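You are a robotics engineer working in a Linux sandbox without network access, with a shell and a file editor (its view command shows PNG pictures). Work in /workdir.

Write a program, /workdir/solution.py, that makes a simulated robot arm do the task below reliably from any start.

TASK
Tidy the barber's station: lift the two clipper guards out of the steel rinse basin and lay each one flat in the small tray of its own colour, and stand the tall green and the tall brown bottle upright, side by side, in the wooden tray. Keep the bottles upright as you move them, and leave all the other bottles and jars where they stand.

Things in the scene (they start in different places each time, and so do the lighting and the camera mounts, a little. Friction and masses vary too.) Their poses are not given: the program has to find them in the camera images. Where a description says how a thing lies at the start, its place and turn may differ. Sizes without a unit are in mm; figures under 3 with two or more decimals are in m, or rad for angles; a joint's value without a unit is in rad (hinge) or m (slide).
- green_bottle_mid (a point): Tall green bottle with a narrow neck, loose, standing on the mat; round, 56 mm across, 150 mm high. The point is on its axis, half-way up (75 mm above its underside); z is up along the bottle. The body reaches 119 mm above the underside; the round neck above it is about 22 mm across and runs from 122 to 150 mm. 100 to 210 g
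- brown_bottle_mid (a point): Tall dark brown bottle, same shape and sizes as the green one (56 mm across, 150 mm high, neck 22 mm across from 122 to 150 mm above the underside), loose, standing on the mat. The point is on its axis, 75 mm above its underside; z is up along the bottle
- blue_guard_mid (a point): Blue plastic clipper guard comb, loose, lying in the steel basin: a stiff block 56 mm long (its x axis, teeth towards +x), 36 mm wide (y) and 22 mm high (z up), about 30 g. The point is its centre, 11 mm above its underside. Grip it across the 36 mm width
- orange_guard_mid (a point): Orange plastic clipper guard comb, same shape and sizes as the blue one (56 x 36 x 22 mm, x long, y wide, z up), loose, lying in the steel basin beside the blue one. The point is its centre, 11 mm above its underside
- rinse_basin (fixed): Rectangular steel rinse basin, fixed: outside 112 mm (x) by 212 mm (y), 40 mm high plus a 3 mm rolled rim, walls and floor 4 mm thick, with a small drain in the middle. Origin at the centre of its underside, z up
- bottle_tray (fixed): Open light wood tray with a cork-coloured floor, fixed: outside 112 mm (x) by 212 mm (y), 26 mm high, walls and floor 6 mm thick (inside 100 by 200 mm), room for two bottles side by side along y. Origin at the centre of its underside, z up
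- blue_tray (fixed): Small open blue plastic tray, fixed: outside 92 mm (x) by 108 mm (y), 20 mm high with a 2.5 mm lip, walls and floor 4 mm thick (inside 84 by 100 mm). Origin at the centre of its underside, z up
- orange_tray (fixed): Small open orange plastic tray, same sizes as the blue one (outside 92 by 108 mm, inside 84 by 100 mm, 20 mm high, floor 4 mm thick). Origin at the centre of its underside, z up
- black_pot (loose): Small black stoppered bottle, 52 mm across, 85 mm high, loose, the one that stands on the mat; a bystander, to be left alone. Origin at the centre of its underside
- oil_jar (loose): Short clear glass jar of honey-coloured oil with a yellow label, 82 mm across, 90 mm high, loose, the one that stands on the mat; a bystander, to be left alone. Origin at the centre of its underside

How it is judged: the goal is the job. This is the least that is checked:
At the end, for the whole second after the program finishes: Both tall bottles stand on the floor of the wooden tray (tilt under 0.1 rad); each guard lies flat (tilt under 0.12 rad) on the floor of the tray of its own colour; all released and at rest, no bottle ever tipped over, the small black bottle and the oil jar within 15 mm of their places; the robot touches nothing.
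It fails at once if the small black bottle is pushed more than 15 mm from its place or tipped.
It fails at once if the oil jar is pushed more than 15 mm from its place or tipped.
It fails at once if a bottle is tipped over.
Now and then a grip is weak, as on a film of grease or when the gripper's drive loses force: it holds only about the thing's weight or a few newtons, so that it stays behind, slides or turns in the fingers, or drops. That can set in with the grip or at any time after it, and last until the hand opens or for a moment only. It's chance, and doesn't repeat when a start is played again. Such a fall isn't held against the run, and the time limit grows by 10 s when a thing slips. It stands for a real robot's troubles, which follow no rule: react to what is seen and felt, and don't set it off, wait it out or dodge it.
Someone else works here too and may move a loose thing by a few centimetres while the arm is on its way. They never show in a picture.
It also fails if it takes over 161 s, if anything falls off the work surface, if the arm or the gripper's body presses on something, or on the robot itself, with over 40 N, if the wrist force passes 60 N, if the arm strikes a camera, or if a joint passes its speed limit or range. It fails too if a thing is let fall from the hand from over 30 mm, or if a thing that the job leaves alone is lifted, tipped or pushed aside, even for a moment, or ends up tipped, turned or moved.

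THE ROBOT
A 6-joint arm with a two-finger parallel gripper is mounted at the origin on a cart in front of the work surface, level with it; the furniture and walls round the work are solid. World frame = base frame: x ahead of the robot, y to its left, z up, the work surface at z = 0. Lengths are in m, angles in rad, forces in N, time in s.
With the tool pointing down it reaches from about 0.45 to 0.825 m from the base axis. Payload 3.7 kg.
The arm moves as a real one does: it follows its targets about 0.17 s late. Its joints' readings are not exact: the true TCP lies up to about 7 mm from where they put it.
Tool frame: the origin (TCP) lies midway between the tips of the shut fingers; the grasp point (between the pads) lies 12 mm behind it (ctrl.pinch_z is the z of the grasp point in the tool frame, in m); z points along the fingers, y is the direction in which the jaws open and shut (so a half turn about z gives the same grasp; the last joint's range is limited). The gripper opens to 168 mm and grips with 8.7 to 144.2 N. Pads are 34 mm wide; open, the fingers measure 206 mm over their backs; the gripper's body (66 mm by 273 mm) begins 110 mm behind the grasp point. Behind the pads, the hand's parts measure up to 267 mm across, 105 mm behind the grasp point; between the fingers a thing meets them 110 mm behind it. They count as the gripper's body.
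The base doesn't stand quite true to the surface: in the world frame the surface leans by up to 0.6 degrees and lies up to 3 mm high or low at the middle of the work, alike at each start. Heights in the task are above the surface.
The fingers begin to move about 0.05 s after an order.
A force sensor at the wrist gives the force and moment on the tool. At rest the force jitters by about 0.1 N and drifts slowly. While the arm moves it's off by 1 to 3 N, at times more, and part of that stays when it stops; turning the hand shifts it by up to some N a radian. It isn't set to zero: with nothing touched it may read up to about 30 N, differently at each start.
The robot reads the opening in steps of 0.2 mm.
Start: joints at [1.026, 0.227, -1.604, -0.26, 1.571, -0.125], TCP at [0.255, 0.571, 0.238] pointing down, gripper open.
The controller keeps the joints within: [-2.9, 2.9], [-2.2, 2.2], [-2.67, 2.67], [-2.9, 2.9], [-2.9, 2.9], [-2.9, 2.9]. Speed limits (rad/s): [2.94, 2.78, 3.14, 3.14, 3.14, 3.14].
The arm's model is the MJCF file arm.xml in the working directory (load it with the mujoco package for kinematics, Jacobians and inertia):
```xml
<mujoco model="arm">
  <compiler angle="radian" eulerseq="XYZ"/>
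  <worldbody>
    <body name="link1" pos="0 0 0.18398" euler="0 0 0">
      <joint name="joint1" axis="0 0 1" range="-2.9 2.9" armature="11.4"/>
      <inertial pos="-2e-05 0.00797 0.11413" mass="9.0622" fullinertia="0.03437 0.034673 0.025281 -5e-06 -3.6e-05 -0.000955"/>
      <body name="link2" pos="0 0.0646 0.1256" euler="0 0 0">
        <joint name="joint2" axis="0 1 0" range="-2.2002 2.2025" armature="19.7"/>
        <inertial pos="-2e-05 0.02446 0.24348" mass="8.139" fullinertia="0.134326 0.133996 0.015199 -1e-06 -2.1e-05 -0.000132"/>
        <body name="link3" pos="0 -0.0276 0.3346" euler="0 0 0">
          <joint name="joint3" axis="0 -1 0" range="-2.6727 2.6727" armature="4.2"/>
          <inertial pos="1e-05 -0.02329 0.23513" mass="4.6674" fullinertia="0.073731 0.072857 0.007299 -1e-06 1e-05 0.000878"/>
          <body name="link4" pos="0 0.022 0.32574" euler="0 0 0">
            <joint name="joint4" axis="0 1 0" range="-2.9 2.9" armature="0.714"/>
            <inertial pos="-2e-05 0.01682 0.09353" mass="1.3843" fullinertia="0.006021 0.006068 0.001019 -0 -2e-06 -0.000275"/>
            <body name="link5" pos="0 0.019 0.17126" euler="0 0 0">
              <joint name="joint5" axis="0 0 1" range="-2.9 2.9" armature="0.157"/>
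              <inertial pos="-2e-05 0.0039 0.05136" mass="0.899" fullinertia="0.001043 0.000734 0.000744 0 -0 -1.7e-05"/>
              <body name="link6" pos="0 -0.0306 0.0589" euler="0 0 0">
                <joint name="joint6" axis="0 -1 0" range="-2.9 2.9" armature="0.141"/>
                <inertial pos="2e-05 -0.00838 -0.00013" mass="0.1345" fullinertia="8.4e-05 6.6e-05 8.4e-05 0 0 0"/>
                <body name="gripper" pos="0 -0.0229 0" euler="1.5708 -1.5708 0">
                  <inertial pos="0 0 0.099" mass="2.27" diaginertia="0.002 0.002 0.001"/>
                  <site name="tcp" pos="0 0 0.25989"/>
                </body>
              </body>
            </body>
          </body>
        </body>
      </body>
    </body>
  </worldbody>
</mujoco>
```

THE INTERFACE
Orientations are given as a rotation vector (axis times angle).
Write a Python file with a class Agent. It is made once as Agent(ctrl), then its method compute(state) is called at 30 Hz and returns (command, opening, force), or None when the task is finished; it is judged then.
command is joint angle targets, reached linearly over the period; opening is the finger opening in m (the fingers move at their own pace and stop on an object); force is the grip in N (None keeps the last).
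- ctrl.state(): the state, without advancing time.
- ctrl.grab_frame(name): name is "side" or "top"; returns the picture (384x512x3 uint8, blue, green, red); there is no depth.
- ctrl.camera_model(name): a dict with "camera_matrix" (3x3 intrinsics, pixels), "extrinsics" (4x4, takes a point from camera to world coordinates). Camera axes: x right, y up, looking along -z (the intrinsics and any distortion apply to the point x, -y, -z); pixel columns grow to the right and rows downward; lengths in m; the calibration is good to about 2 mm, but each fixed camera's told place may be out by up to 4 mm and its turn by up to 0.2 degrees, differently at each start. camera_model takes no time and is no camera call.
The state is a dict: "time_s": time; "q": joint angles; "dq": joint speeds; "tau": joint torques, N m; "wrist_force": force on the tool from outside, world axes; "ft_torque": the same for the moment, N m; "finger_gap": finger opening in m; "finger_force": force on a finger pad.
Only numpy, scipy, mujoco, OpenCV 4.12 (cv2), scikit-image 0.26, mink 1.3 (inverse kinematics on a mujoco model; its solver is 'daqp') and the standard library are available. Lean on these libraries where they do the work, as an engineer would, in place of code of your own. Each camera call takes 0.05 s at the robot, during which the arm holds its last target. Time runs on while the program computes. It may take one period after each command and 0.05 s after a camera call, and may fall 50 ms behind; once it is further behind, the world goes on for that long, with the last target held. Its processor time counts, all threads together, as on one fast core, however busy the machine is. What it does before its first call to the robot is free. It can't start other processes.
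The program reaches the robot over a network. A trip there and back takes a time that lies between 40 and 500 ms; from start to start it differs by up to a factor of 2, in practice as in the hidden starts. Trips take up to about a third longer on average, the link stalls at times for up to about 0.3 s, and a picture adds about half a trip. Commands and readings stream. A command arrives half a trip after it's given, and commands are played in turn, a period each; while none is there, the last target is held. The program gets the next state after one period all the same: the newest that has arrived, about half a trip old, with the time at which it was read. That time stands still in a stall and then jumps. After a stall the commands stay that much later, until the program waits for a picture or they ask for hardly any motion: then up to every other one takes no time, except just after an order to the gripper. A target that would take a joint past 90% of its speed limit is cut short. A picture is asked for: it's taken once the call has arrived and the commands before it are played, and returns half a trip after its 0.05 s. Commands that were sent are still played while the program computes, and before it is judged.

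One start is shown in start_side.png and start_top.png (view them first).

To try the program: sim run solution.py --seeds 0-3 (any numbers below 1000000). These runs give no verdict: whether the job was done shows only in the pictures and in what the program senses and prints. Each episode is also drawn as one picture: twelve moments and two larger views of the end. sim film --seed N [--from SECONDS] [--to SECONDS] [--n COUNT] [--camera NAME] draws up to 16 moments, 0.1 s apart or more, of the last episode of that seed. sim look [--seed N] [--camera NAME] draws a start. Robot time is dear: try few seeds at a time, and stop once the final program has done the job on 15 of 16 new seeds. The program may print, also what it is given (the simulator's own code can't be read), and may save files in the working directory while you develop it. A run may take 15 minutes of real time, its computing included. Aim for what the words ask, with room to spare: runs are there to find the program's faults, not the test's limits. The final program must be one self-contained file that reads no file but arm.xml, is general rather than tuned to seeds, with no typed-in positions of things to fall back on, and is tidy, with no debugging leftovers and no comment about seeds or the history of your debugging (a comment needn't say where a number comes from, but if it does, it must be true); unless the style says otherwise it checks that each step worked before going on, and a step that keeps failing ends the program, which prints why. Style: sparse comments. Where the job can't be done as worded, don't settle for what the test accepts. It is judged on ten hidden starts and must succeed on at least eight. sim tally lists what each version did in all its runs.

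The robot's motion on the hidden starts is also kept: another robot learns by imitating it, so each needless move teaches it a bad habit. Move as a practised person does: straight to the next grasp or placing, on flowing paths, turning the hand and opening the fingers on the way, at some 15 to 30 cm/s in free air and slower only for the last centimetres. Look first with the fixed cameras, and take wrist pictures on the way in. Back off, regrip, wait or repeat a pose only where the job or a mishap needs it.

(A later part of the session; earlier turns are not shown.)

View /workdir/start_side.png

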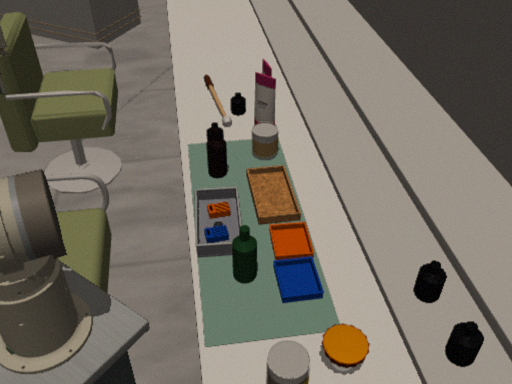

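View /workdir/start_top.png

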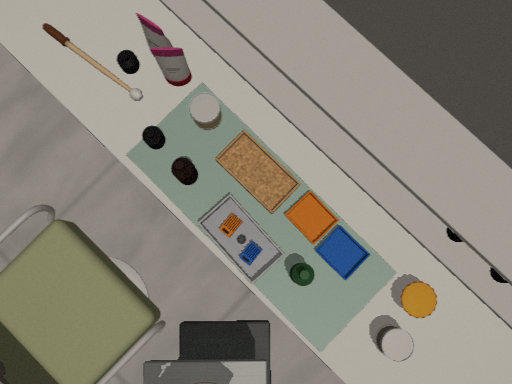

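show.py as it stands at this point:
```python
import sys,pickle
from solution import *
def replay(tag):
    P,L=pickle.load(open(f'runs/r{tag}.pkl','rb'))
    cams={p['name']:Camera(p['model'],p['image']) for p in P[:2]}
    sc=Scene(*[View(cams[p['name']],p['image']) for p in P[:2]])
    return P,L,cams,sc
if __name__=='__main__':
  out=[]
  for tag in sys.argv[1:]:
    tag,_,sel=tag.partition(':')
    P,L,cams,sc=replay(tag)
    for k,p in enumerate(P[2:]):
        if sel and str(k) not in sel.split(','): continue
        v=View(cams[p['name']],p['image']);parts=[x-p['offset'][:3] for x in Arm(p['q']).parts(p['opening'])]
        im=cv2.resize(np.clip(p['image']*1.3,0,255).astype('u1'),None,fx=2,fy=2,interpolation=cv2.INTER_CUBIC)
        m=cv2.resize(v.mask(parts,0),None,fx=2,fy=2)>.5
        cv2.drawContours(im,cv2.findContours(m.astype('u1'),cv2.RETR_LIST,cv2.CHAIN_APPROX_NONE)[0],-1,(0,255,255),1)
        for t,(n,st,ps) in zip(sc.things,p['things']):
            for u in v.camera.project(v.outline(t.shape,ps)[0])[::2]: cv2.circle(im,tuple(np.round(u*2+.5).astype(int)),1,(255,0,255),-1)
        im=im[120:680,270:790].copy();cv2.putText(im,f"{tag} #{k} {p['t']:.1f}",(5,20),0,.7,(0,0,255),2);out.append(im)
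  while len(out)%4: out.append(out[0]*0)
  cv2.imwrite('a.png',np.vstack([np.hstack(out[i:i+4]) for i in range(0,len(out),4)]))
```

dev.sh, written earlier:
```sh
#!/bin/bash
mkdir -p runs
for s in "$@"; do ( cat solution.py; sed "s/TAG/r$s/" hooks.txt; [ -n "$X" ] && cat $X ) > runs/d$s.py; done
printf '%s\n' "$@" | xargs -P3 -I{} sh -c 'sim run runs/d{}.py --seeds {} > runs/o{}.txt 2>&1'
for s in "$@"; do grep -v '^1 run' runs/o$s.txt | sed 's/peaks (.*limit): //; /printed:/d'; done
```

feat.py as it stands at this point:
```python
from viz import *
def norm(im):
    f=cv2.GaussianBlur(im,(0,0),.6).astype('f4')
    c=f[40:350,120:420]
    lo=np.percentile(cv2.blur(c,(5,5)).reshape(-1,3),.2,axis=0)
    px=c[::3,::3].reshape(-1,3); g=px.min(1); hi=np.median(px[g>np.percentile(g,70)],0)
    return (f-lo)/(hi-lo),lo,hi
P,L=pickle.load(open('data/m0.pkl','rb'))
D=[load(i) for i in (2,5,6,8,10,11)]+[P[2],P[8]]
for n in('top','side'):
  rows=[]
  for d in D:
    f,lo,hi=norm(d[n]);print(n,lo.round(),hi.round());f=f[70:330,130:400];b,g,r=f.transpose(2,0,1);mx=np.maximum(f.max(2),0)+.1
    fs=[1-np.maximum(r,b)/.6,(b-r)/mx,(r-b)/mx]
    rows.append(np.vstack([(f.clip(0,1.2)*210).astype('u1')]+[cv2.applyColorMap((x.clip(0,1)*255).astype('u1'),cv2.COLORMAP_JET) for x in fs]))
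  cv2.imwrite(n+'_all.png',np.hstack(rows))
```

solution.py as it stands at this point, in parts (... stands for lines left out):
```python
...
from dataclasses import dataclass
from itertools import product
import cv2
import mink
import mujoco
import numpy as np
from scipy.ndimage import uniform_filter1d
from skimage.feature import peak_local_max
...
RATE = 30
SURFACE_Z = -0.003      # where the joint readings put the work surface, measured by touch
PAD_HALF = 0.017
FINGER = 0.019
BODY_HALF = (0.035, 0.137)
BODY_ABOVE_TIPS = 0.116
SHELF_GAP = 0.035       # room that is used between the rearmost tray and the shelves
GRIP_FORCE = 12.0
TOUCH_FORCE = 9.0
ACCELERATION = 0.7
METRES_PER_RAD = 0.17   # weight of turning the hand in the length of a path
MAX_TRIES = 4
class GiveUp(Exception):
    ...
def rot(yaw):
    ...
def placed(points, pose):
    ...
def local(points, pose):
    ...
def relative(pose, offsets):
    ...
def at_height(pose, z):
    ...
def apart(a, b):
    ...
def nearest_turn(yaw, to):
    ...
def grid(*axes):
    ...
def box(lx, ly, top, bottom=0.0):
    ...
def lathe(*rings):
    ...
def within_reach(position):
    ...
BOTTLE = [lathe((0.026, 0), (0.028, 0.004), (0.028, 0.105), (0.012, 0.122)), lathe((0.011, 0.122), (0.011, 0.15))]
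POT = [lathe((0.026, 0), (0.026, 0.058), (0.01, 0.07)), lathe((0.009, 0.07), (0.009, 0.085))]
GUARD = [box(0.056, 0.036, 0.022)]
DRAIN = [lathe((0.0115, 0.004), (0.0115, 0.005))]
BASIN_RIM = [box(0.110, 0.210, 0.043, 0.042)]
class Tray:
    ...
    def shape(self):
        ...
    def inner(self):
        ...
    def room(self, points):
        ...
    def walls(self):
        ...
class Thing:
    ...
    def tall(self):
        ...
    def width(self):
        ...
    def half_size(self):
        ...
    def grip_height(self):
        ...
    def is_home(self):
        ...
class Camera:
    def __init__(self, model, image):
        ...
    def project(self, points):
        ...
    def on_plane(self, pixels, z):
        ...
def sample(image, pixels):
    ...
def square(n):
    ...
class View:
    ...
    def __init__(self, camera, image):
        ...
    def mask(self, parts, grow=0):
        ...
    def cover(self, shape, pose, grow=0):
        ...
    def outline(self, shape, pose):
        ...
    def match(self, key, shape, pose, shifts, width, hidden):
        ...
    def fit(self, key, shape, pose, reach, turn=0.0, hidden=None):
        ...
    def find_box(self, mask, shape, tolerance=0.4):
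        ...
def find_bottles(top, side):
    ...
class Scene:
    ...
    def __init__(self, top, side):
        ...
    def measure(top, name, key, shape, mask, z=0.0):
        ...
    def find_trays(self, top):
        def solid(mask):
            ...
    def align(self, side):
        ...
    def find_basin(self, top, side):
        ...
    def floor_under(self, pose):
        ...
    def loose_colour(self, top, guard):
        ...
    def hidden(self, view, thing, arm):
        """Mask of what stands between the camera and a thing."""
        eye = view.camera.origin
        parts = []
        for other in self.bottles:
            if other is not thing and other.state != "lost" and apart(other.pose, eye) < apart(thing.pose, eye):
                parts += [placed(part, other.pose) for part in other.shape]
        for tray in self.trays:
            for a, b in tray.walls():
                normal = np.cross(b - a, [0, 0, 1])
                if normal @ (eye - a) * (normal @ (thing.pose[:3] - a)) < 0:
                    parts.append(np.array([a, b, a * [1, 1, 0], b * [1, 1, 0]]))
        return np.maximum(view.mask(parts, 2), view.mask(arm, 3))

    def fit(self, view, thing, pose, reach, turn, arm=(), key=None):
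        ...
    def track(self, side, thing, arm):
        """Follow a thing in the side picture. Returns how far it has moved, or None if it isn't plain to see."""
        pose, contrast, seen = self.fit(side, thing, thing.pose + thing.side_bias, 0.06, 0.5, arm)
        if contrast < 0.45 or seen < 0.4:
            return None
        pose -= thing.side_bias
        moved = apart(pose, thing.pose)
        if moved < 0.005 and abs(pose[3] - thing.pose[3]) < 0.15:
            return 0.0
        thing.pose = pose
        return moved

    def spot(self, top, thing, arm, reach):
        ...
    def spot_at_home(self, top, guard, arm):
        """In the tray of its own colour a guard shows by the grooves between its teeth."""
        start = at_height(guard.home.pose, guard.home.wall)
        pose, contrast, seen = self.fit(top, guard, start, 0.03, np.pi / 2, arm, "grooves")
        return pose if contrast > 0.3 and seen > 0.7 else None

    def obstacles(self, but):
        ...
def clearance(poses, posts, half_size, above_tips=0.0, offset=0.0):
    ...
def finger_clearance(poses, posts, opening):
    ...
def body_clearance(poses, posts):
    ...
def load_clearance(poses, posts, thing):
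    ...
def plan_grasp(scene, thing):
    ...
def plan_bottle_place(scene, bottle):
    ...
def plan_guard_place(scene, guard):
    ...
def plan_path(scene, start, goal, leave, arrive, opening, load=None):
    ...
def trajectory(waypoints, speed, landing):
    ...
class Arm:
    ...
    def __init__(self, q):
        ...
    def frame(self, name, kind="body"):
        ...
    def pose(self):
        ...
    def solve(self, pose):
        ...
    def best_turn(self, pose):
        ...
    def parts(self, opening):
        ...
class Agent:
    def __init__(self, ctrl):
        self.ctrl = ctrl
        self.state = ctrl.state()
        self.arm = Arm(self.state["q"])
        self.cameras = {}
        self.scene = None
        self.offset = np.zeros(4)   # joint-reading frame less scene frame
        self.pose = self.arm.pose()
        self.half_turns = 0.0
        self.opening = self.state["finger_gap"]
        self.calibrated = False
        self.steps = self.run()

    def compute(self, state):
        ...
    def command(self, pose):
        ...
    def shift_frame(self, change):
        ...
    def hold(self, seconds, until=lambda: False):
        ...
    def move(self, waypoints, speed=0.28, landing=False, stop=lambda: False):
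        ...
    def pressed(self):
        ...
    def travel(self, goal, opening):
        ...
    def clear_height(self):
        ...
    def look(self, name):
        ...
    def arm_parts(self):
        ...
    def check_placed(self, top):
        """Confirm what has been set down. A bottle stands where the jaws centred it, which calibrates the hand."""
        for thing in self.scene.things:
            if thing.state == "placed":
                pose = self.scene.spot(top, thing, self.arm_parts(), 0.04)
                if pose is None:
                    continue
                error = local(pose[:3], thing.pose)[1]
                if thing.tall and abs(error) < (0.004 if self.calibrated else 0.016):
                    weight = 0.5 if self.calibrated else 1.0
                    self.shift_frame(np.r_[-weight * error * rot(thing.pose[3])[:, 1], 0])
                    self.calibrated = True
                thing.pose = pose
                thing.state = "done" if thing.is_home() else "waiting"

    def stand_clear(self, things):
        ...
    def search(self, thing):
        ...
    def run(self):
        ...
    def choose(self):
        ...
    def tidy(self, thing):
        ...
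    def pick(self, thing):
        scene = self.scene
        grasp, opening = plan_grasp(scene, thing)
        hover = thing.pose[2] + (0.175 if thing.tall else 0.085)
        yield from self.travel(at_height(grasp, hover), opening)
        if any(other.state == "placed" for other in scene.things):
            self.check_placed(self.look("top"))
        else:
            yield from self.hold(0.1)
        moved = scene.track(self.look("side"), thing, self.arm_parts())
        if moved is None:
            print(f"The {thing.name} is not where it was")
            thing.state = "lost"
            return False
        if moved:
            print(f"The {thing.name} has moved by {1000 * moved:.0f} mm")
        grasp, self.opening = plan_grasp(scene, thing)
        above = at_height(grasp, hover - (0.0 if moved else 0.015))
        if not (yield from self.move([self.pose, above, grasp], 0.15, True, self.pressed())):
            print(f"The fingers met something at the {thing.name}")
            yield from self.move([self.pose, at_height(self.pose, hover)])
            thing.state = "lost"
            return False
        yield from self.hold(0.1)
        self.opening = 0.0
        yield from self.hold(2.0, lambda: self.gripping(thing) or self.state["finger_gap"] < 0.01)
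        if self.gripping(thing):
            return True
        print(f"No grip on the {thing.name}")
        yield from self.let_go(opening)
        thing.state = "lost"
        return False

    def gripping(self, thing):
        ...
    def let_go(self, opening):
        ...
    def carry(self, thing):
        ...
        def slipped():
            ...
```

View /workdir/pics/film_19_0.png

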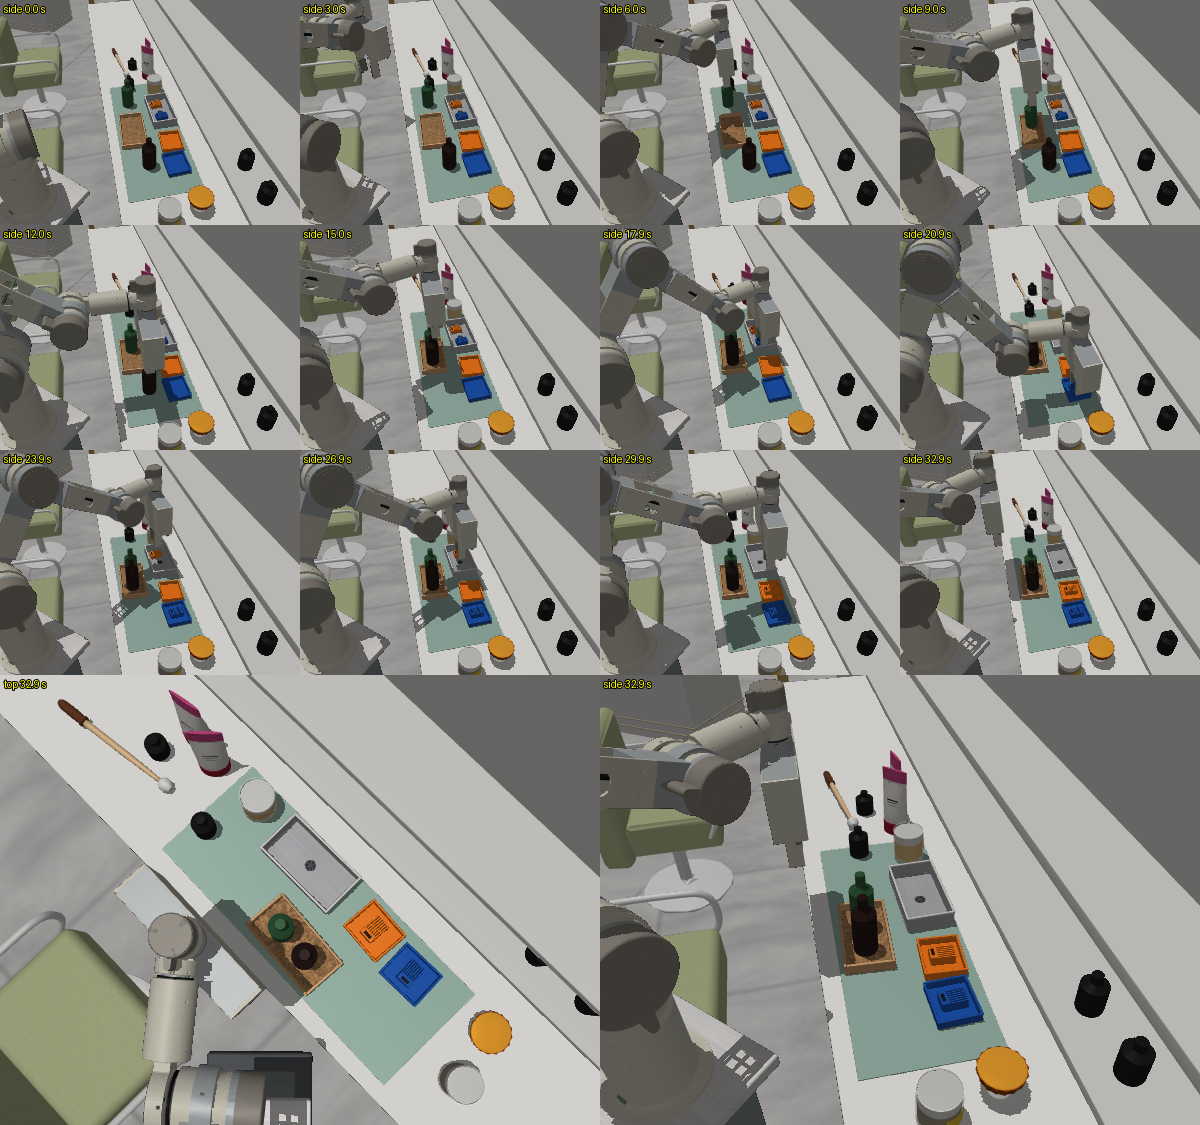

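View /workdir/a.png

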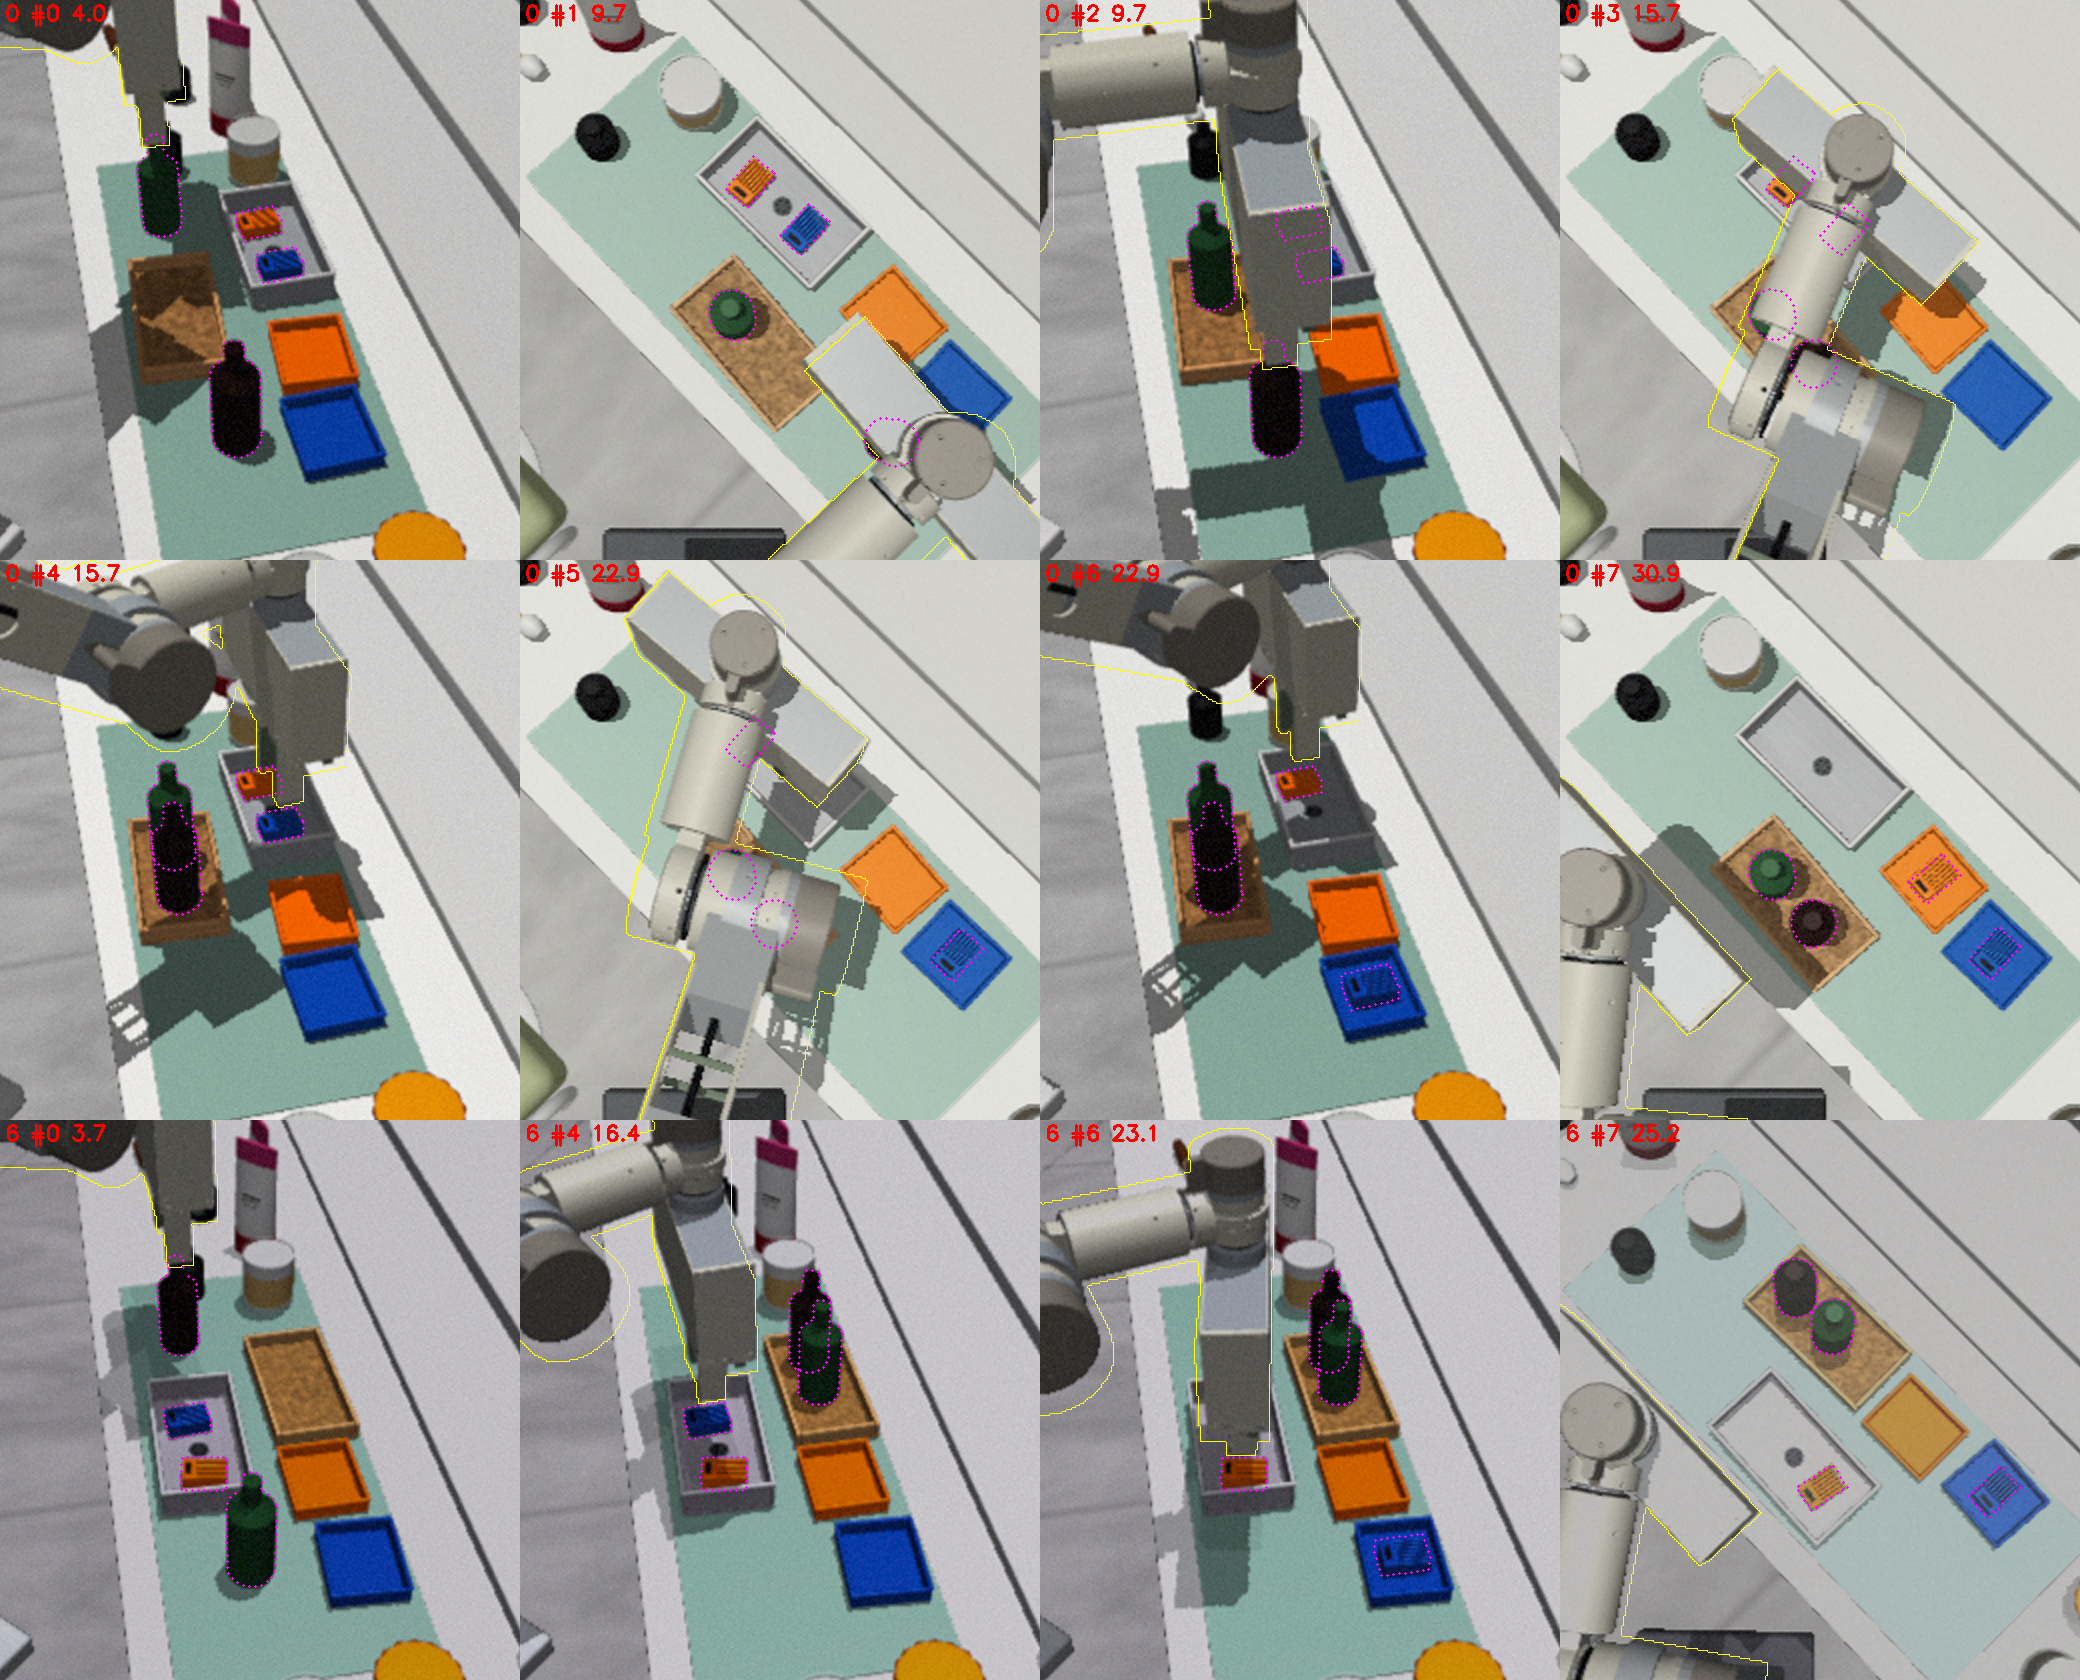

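```bash
cd /workdir; python - <<'E'
s=open('solution.py').read()
s=s.replace("(0.175 if thing.tall else 0.085)","(0.18 if thing.tall else 0.11)")
s=s.replace("np.maximum(view.mask(parts, 2), view.mask(arm, 3))","np.maximum(view.mask(parts, 1), view.mask(arm, 3))")
s=s.replace("contrast < 0.45 or seen < 0.4","contrast < 0.45 or seen < 0.3")
open('solution.py','w').write(s)
E
cat > x_inplace.txt <<'E'
def plan_guard_place(scene,g):
    p,o=plan_grasp(scene,g); return p,0.042
_ih=Thing.is_home
Thing.is_home=lambda s: True
_pp=plan_path
def plan_path(scene,start,goal,leave,arrive,opening,load=None):
    if load and not load.tall: return np.array([start,start+[0,0,.004,0],start])
    return _pp(scene,start,goal,leave,arrive,opening,load)
E
X=x_inplace.txt ./dev.sh 6 2 9
```

```text
seed 6: ran (26.76 s, 0.32 s of it while the program computed)
  {'wrist_N': 6.64, 'joint_speed': 0.32}
    shift(u,v,z) mm [ 0.1  3.1 -3. ]
    track left bottle [-2.3 -1.4] 0.0 c 0.75 seen 0.83
    shift(u,v,z) mm [ 0.1 -2.7  0. ]
    9.9 check [('left bottle', 'done', [0.8, 2.7])] [('dark', 0.83, 1.0)]
    track right bottle [0.6 2.8] 0.0 c 0.88 seen 0.76
    shift(u,v,z) mm [ 0.  -1.4  0. ]
    16.3 check [('right bottle', 'done', [-2.6, 2.8])] [('dark', 0.84, 0.91)]
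    track blue guard [-0.7 -0.7] 0.02 c 0.88 seen 1.0
    20.6 check [('blue guard', 'done', [115.6, -274.1])] [('grooves', 0.34, 1.0)]
    track orange guard [-1.   2.4] -0.02 c 0.97 seen 0.61
    25.1 check [('orange guard', 'done', [0.1, 2.1])] [('orange', 0.84, 1.0)]
    Done at 25.1 s
seed 6 drawn, picture: /workdir/pics/film_23_6.png
seed 2: ran (24.77 s, 0.34 s of it while the program computed)
  {'wrist_N': 43.07, 'joint_speed': 0.32}
    shift(u,v,z) mm [-1.5  2.4 -3. ]
    track left bottle [-0.  -3.7] 0.0 c 0.74 seen 0.83
    shift(u,v,z) mm [-0.2 -3.5  0. ]
    9.4 check [('left bottle', 'done', [1.2, 3.5])] [('dark', 0.85, 1.0)]
    track right bottle [-0.3  2.5] 0.0 c 0.88 seen 0.74
    15.1 check [('right bottle', 'placed', [0.0, 0.0])] [('dark', 0.0, 0.0)]
    track orange guard [-1.3  0.7] 0.09 c 0.95 seen 0.6
    19.2 check [('right bottle', 'placed', [0.0, 0.0]), ('orange guard', 'placed', [0.0, 0.0])] [('dark', 0.0, 0.0), ('grooves', 0.29, 1.0)]
    track blue guard [-0.  -0.8] 0.02 c 0.92 seen 1.0
    The fingers met something at the blue guard
    shift(u,v,z) mm [-0.1 -1.2  0. ]
    23.1 check [('right bottle', 'done', [-1.3, 2.5]), ('orange guard', 'done', [5.7, 6.9])] [('dark', 0.92, 1.0), ('orange', 0.95, 1.0)]
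    Done at 23.1 s
seed 2 drawn, picture: /workdir/pics/film_21_2.png
seed 9: ran (28.05 s, 0.31 s of it while the program computed)
  {'wrist_N': 7.04, 'joint_speed': 0.31}
    shift(u,v,z) mm [-3.5 -1.5 -3. ]
    track left bottle [ 0.4 -3.8] 0.0 c 0.77 seen 0.81
    shift(u,v,z) mm [-0.2 -4.7  0. ]
    10.2 check [('left bottle', 'done', [0.8, 4.7])] [('dark', 0.83, 1.0)]
    track right bottle [-1.7  0.6] 0.0 c 0.85 seen 0.77
    shift(u,v,z) mm [-0.  -0.2  0. ]
    16.8 check [('right bottle', 'done', [-2.4, 0.3])] [('dark', 0.91, 0.91)]
    track orange guard [-0.7 -1.3] 0.07 c 0.88 seen 1.0
    21.3 check [('orange guard', 'done', [145.4, -176.1])] [('grooves', 0.33, 0.78)]
    track blue guard [-2.1  1. ] 0.0 c 0.9 seen 0.66
    26.1 check [('blue guard', 'done', [-6.0, 1.3])] [('blue', 0.84, 1.0)]
    Done at 26.1 s
seed 9 drawn, picture: /workdir/pics/film_22_9.png
```

```bash
cd /workdir; cat > hv.py <<'E'
from show import *
out=[]
for tag,ks in ((6,(3,5,7)),(2,(3,5,7)),(9,(5,7))):
    P,L,cams,sc=replay(tag)
    for k in ks:
        p=P[k];a=Arm(p['q']).pose();c=cams['top'];u=c.project(a[:3]+[0,0,.24]).astype(int)
        im=cv2.resize(np.clip(p['image']*1.25,0,255).astype('u1'),None,fx=4,fy=4,interpolation=cv2.INTER_CUBIC)
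        for x in c.project(placed(box(.066,.273,.24,.116),a)): cv2.circle(im,tuple(np.round(x*4+1.5).astype(int)),2,(255,0,255),-1)
        im=cv2.copyMakeBorder(im,280,280,280,280,0);out.append(im[u[1]*4:u[1]*4+560,u[0]*4:u[0]*4+560])
cv2.imwrite('a.png',np.vstack([np.hstack(out[i:i+4]) for i in range(0,len(out),4)]))
P,L=pickle.load(open('data/m0.pkl','rb'));d=P[8];c=Camera(d['side_m'],d['side']);a=Arm(d['state']['q']).pose()
im=cv2.resize(np.clip(d['side']*1.4,0,255).astype('u1'),None,fx=4,fy=4,interpolation=cv2.INTER_CUBIC)
for z in (.116,.2,.22,.24):
  for x in c.project(placed(box(.066,.273,z,z),a)): cv2.circle(im,tuple(np.round(x*4+1.5).astype(int)),2,(255,0,255),-1)
cv2.imwrite('b.png',im[:1100,600:1500])
E
python hv.py
```

View /workdir/a.png

View /workdir/b.png

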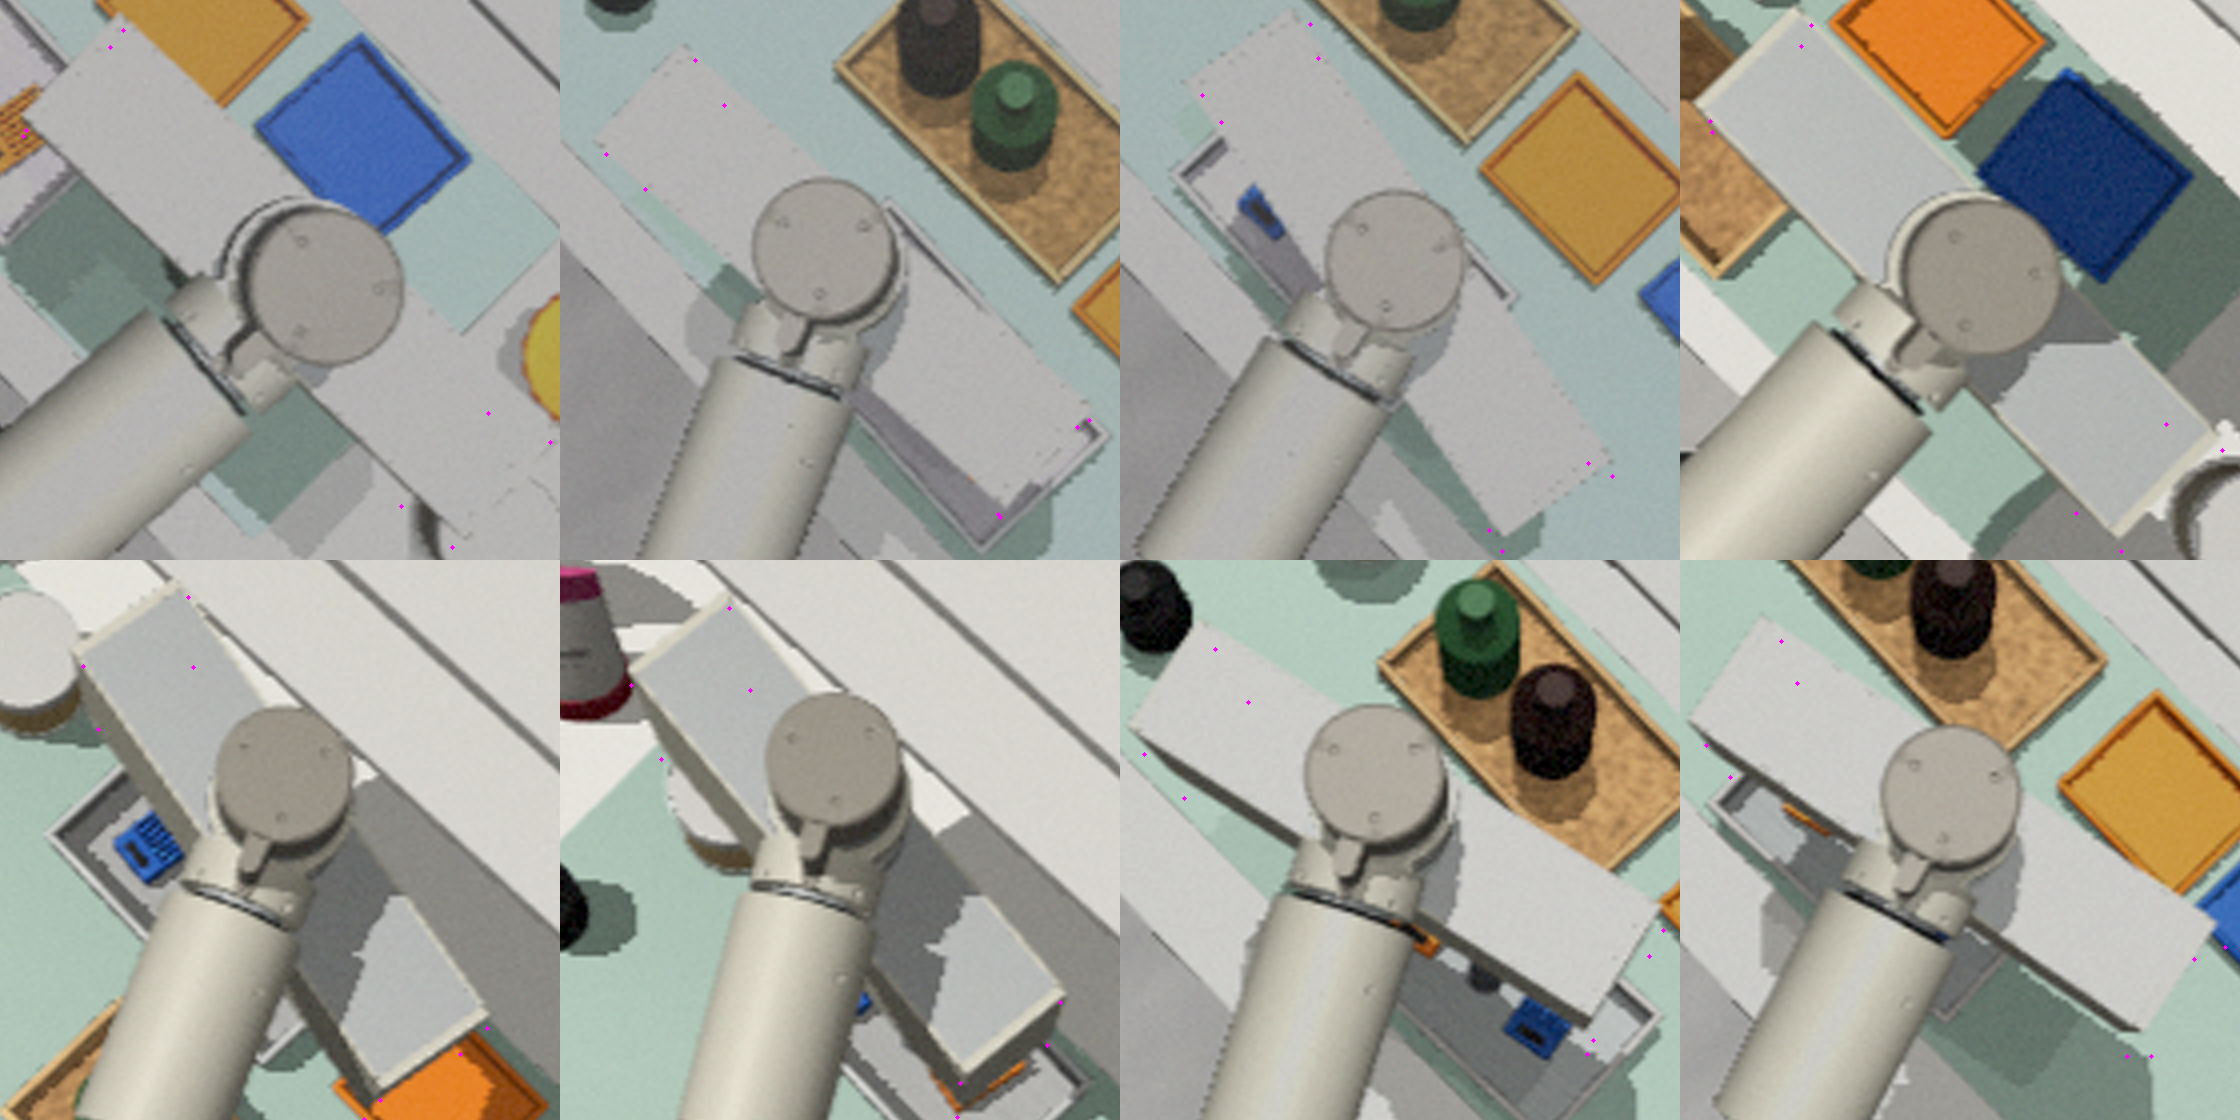

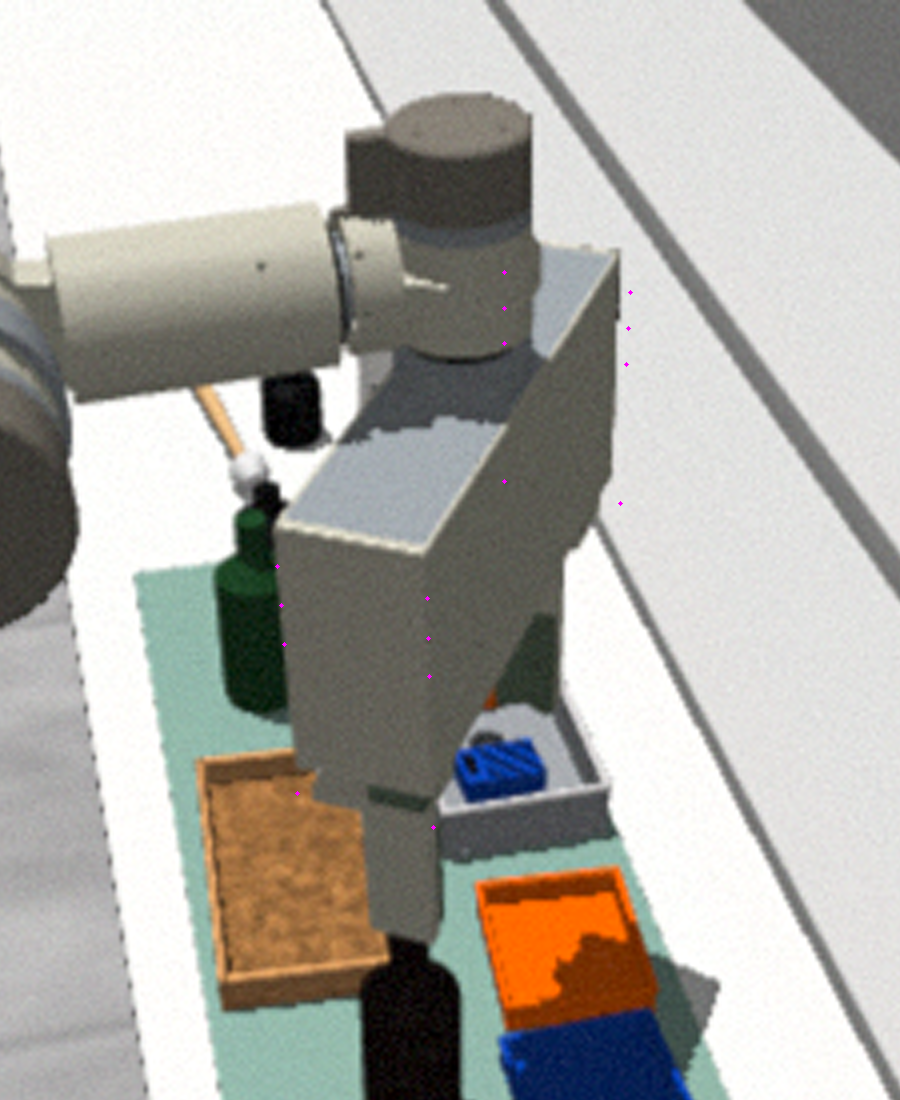

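```bash
cd /workdir; python - <<'E'
s=open('solution.py').read()
old=s[s.index('        if any(other.state == "placed" for other in scene.things):\n'):s.index('        if moved is None:')]
s=s.replace(old,'''        side, top = self.look("side"), self.look("top")
        self.check_placed(top)
        moved = scene.track(side, thing, self.arm_parts())
''')
s=s.replace("contrast > 0.3 and seen > 0.7","contrast > 0.55 and seen > 0.7")
s=s.replace("(0.18 if thing.tall else 0.11)","(0.18 if thing.tall else 0.11)")
old=s[s.index('                error = local(pose[:3], thing.pose)[1]'):s.index('                thing.pose = pose\n                thing.state = "done" if thing.is_home() else "waiting"\n\n    def stand_clear')]
s=s.replace(old,'')
s=s.replace('''"""Confirm what has been set down. A bottle stands where the jaws centred it, which calibrates the hand."""''','"""Confirm those of the things set down that are in sight."""').replace("        self.calibrated = False\n","")
open('solution.py','w').write(s)
E
cat > x_inplace.txt <<'E'
def plan_guard_place(scene,g):
    return AG[0].pose.copy(),0.042
AG=[]
_r=Agent.run
def run(s):
    AG.append(s); top=s.blank_view=s.look('top'); sc=s.scene=Scene(top,s.look('side'))
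    s.shift_frame(np.r_[0.4*sc.side_shift[:2]-.004*rot(sc.yaw)[:2,1],SURFACE_Z,s.arm.best_turn(sc.wood.pose)-sc.wood.pose[3]])
    for b in sc.bottles[::-1]:
        yield from s.travel(np.r_[b.pose[:2],.18,sc.wood.pose[3]],.07); s.look('side'); s.look('top')
    for g in sc.guards:
        # grasp from the roomy side only: wide inner margin
        p,o=plan_grasp(sc,g)
        yield from s.travel(at_height(p,.114),o); s.look('side'); s.look('top')
        yield from s.move([s.pose,p],.1,True); yield from s.hold(.2); s.opening=0.; yield from s.hold(.7)
        yield from s.move([s.pose,p+[0,0,.003,0]]); yield from s.move([s.pose,p]); yield from s.hold(.2)
        s.opening=.041; yield from s.hold(.4); g.pose=at_height(p,.004)
    yield from s.stand_clear(sc.guards); yield from s.hold(.2); top=s.look('top')
    for g in sc.guards:
        q=sc.spot(top,g,[],.04); print('TRUTH',g.name,round((local(q[:3],g.pose)[1]-s.offset[:3]@rot(g.pose[3])[:,1])*1e3,1),round(nearest_turn(q[3]-g.pose[3],0),3))
Agent.run=run
E
X=x_inplace.txt ./dev.sh 0 3 7 10 1 4
```

```text
seed 0: ran (22.13 s, 0.14 s of it while the program computed)
  {'wrist_N': 6.96, 'joint_speed': 0.27}
    shift(u,v,z) mm [-2.3 -5.6 -3. ]
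    TRUTH blue guard 5.7 -0.0
    TRUTH orange guard 6.4 0.012
seed 0 drawn, picture: /workdir/pics/film_25_0.png
seed 3: ran (20.89 s, 0.09 s of it while the program computed)
  {'wrist_N': 6.28, 'joint_speed': 0.24}
    shift(u,v,z) mm [-0.2 -3.1 -3. ]
    TRUTH blue guard 1.8 0.01
    TRUTH orange guard 3.0 0.016
seed 3 drawn, picture: /workdir/pics/film_26_3.png
seed 7: ran (21.22 s, 0.1 s of it while the program computed)
  {'wrist_N': 6.37, 'joint_speed': 0.22}
    shift(u,v,z) mm [-1.4 -3.8 -3. ]
    TRUTH blue guard 6.4 -0.021
    TRUTH orange guard 6.3 -0.007
seed 7 drawn, picture: /workdir/pics/film_24_7.png
seed 10: ran (21.3 s, 0.13 s of it while the program computed)
  {'wrist_N': 6.44, 'joint_speed': 0.29}
    shift(u,v,z) mm [-1.5 -2.6 -3. ]
    TRUTH blue guard 6.4 0.0
    TRUTH orange guard 6.2 0.005
seed 10 drawn, picture: /workdir/pics/film_27_10.png
seed 1: ran (21.27 s, 0.08 s of it while the program computed)
  {'wrist_N': 7.38, 'joint_speed': 0.3}
    shift(u,v,z) mm [ 3.5 -5.  -3. ]
    TRUTH blue guard 6.3 0.002
    TRUTH orange guard 5.9 0.009
seed 1 drawn, picture: /workdir/pics/film_28_1.png
seed 4: ran (20.98 s, 0.12 s of it while the program computed)
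  {'wrist_N': 7.86, 'joint_speed': 0.25}
    shift(u,v,z) mm [ 1.3 -3.7 -3. ]
    TRUTH blue guard 1.2 -0.0
    TRUTH orange guard 1.4 -0.006
seed 4 drawn, picture: /workdir/pics/film_29_4.png
```

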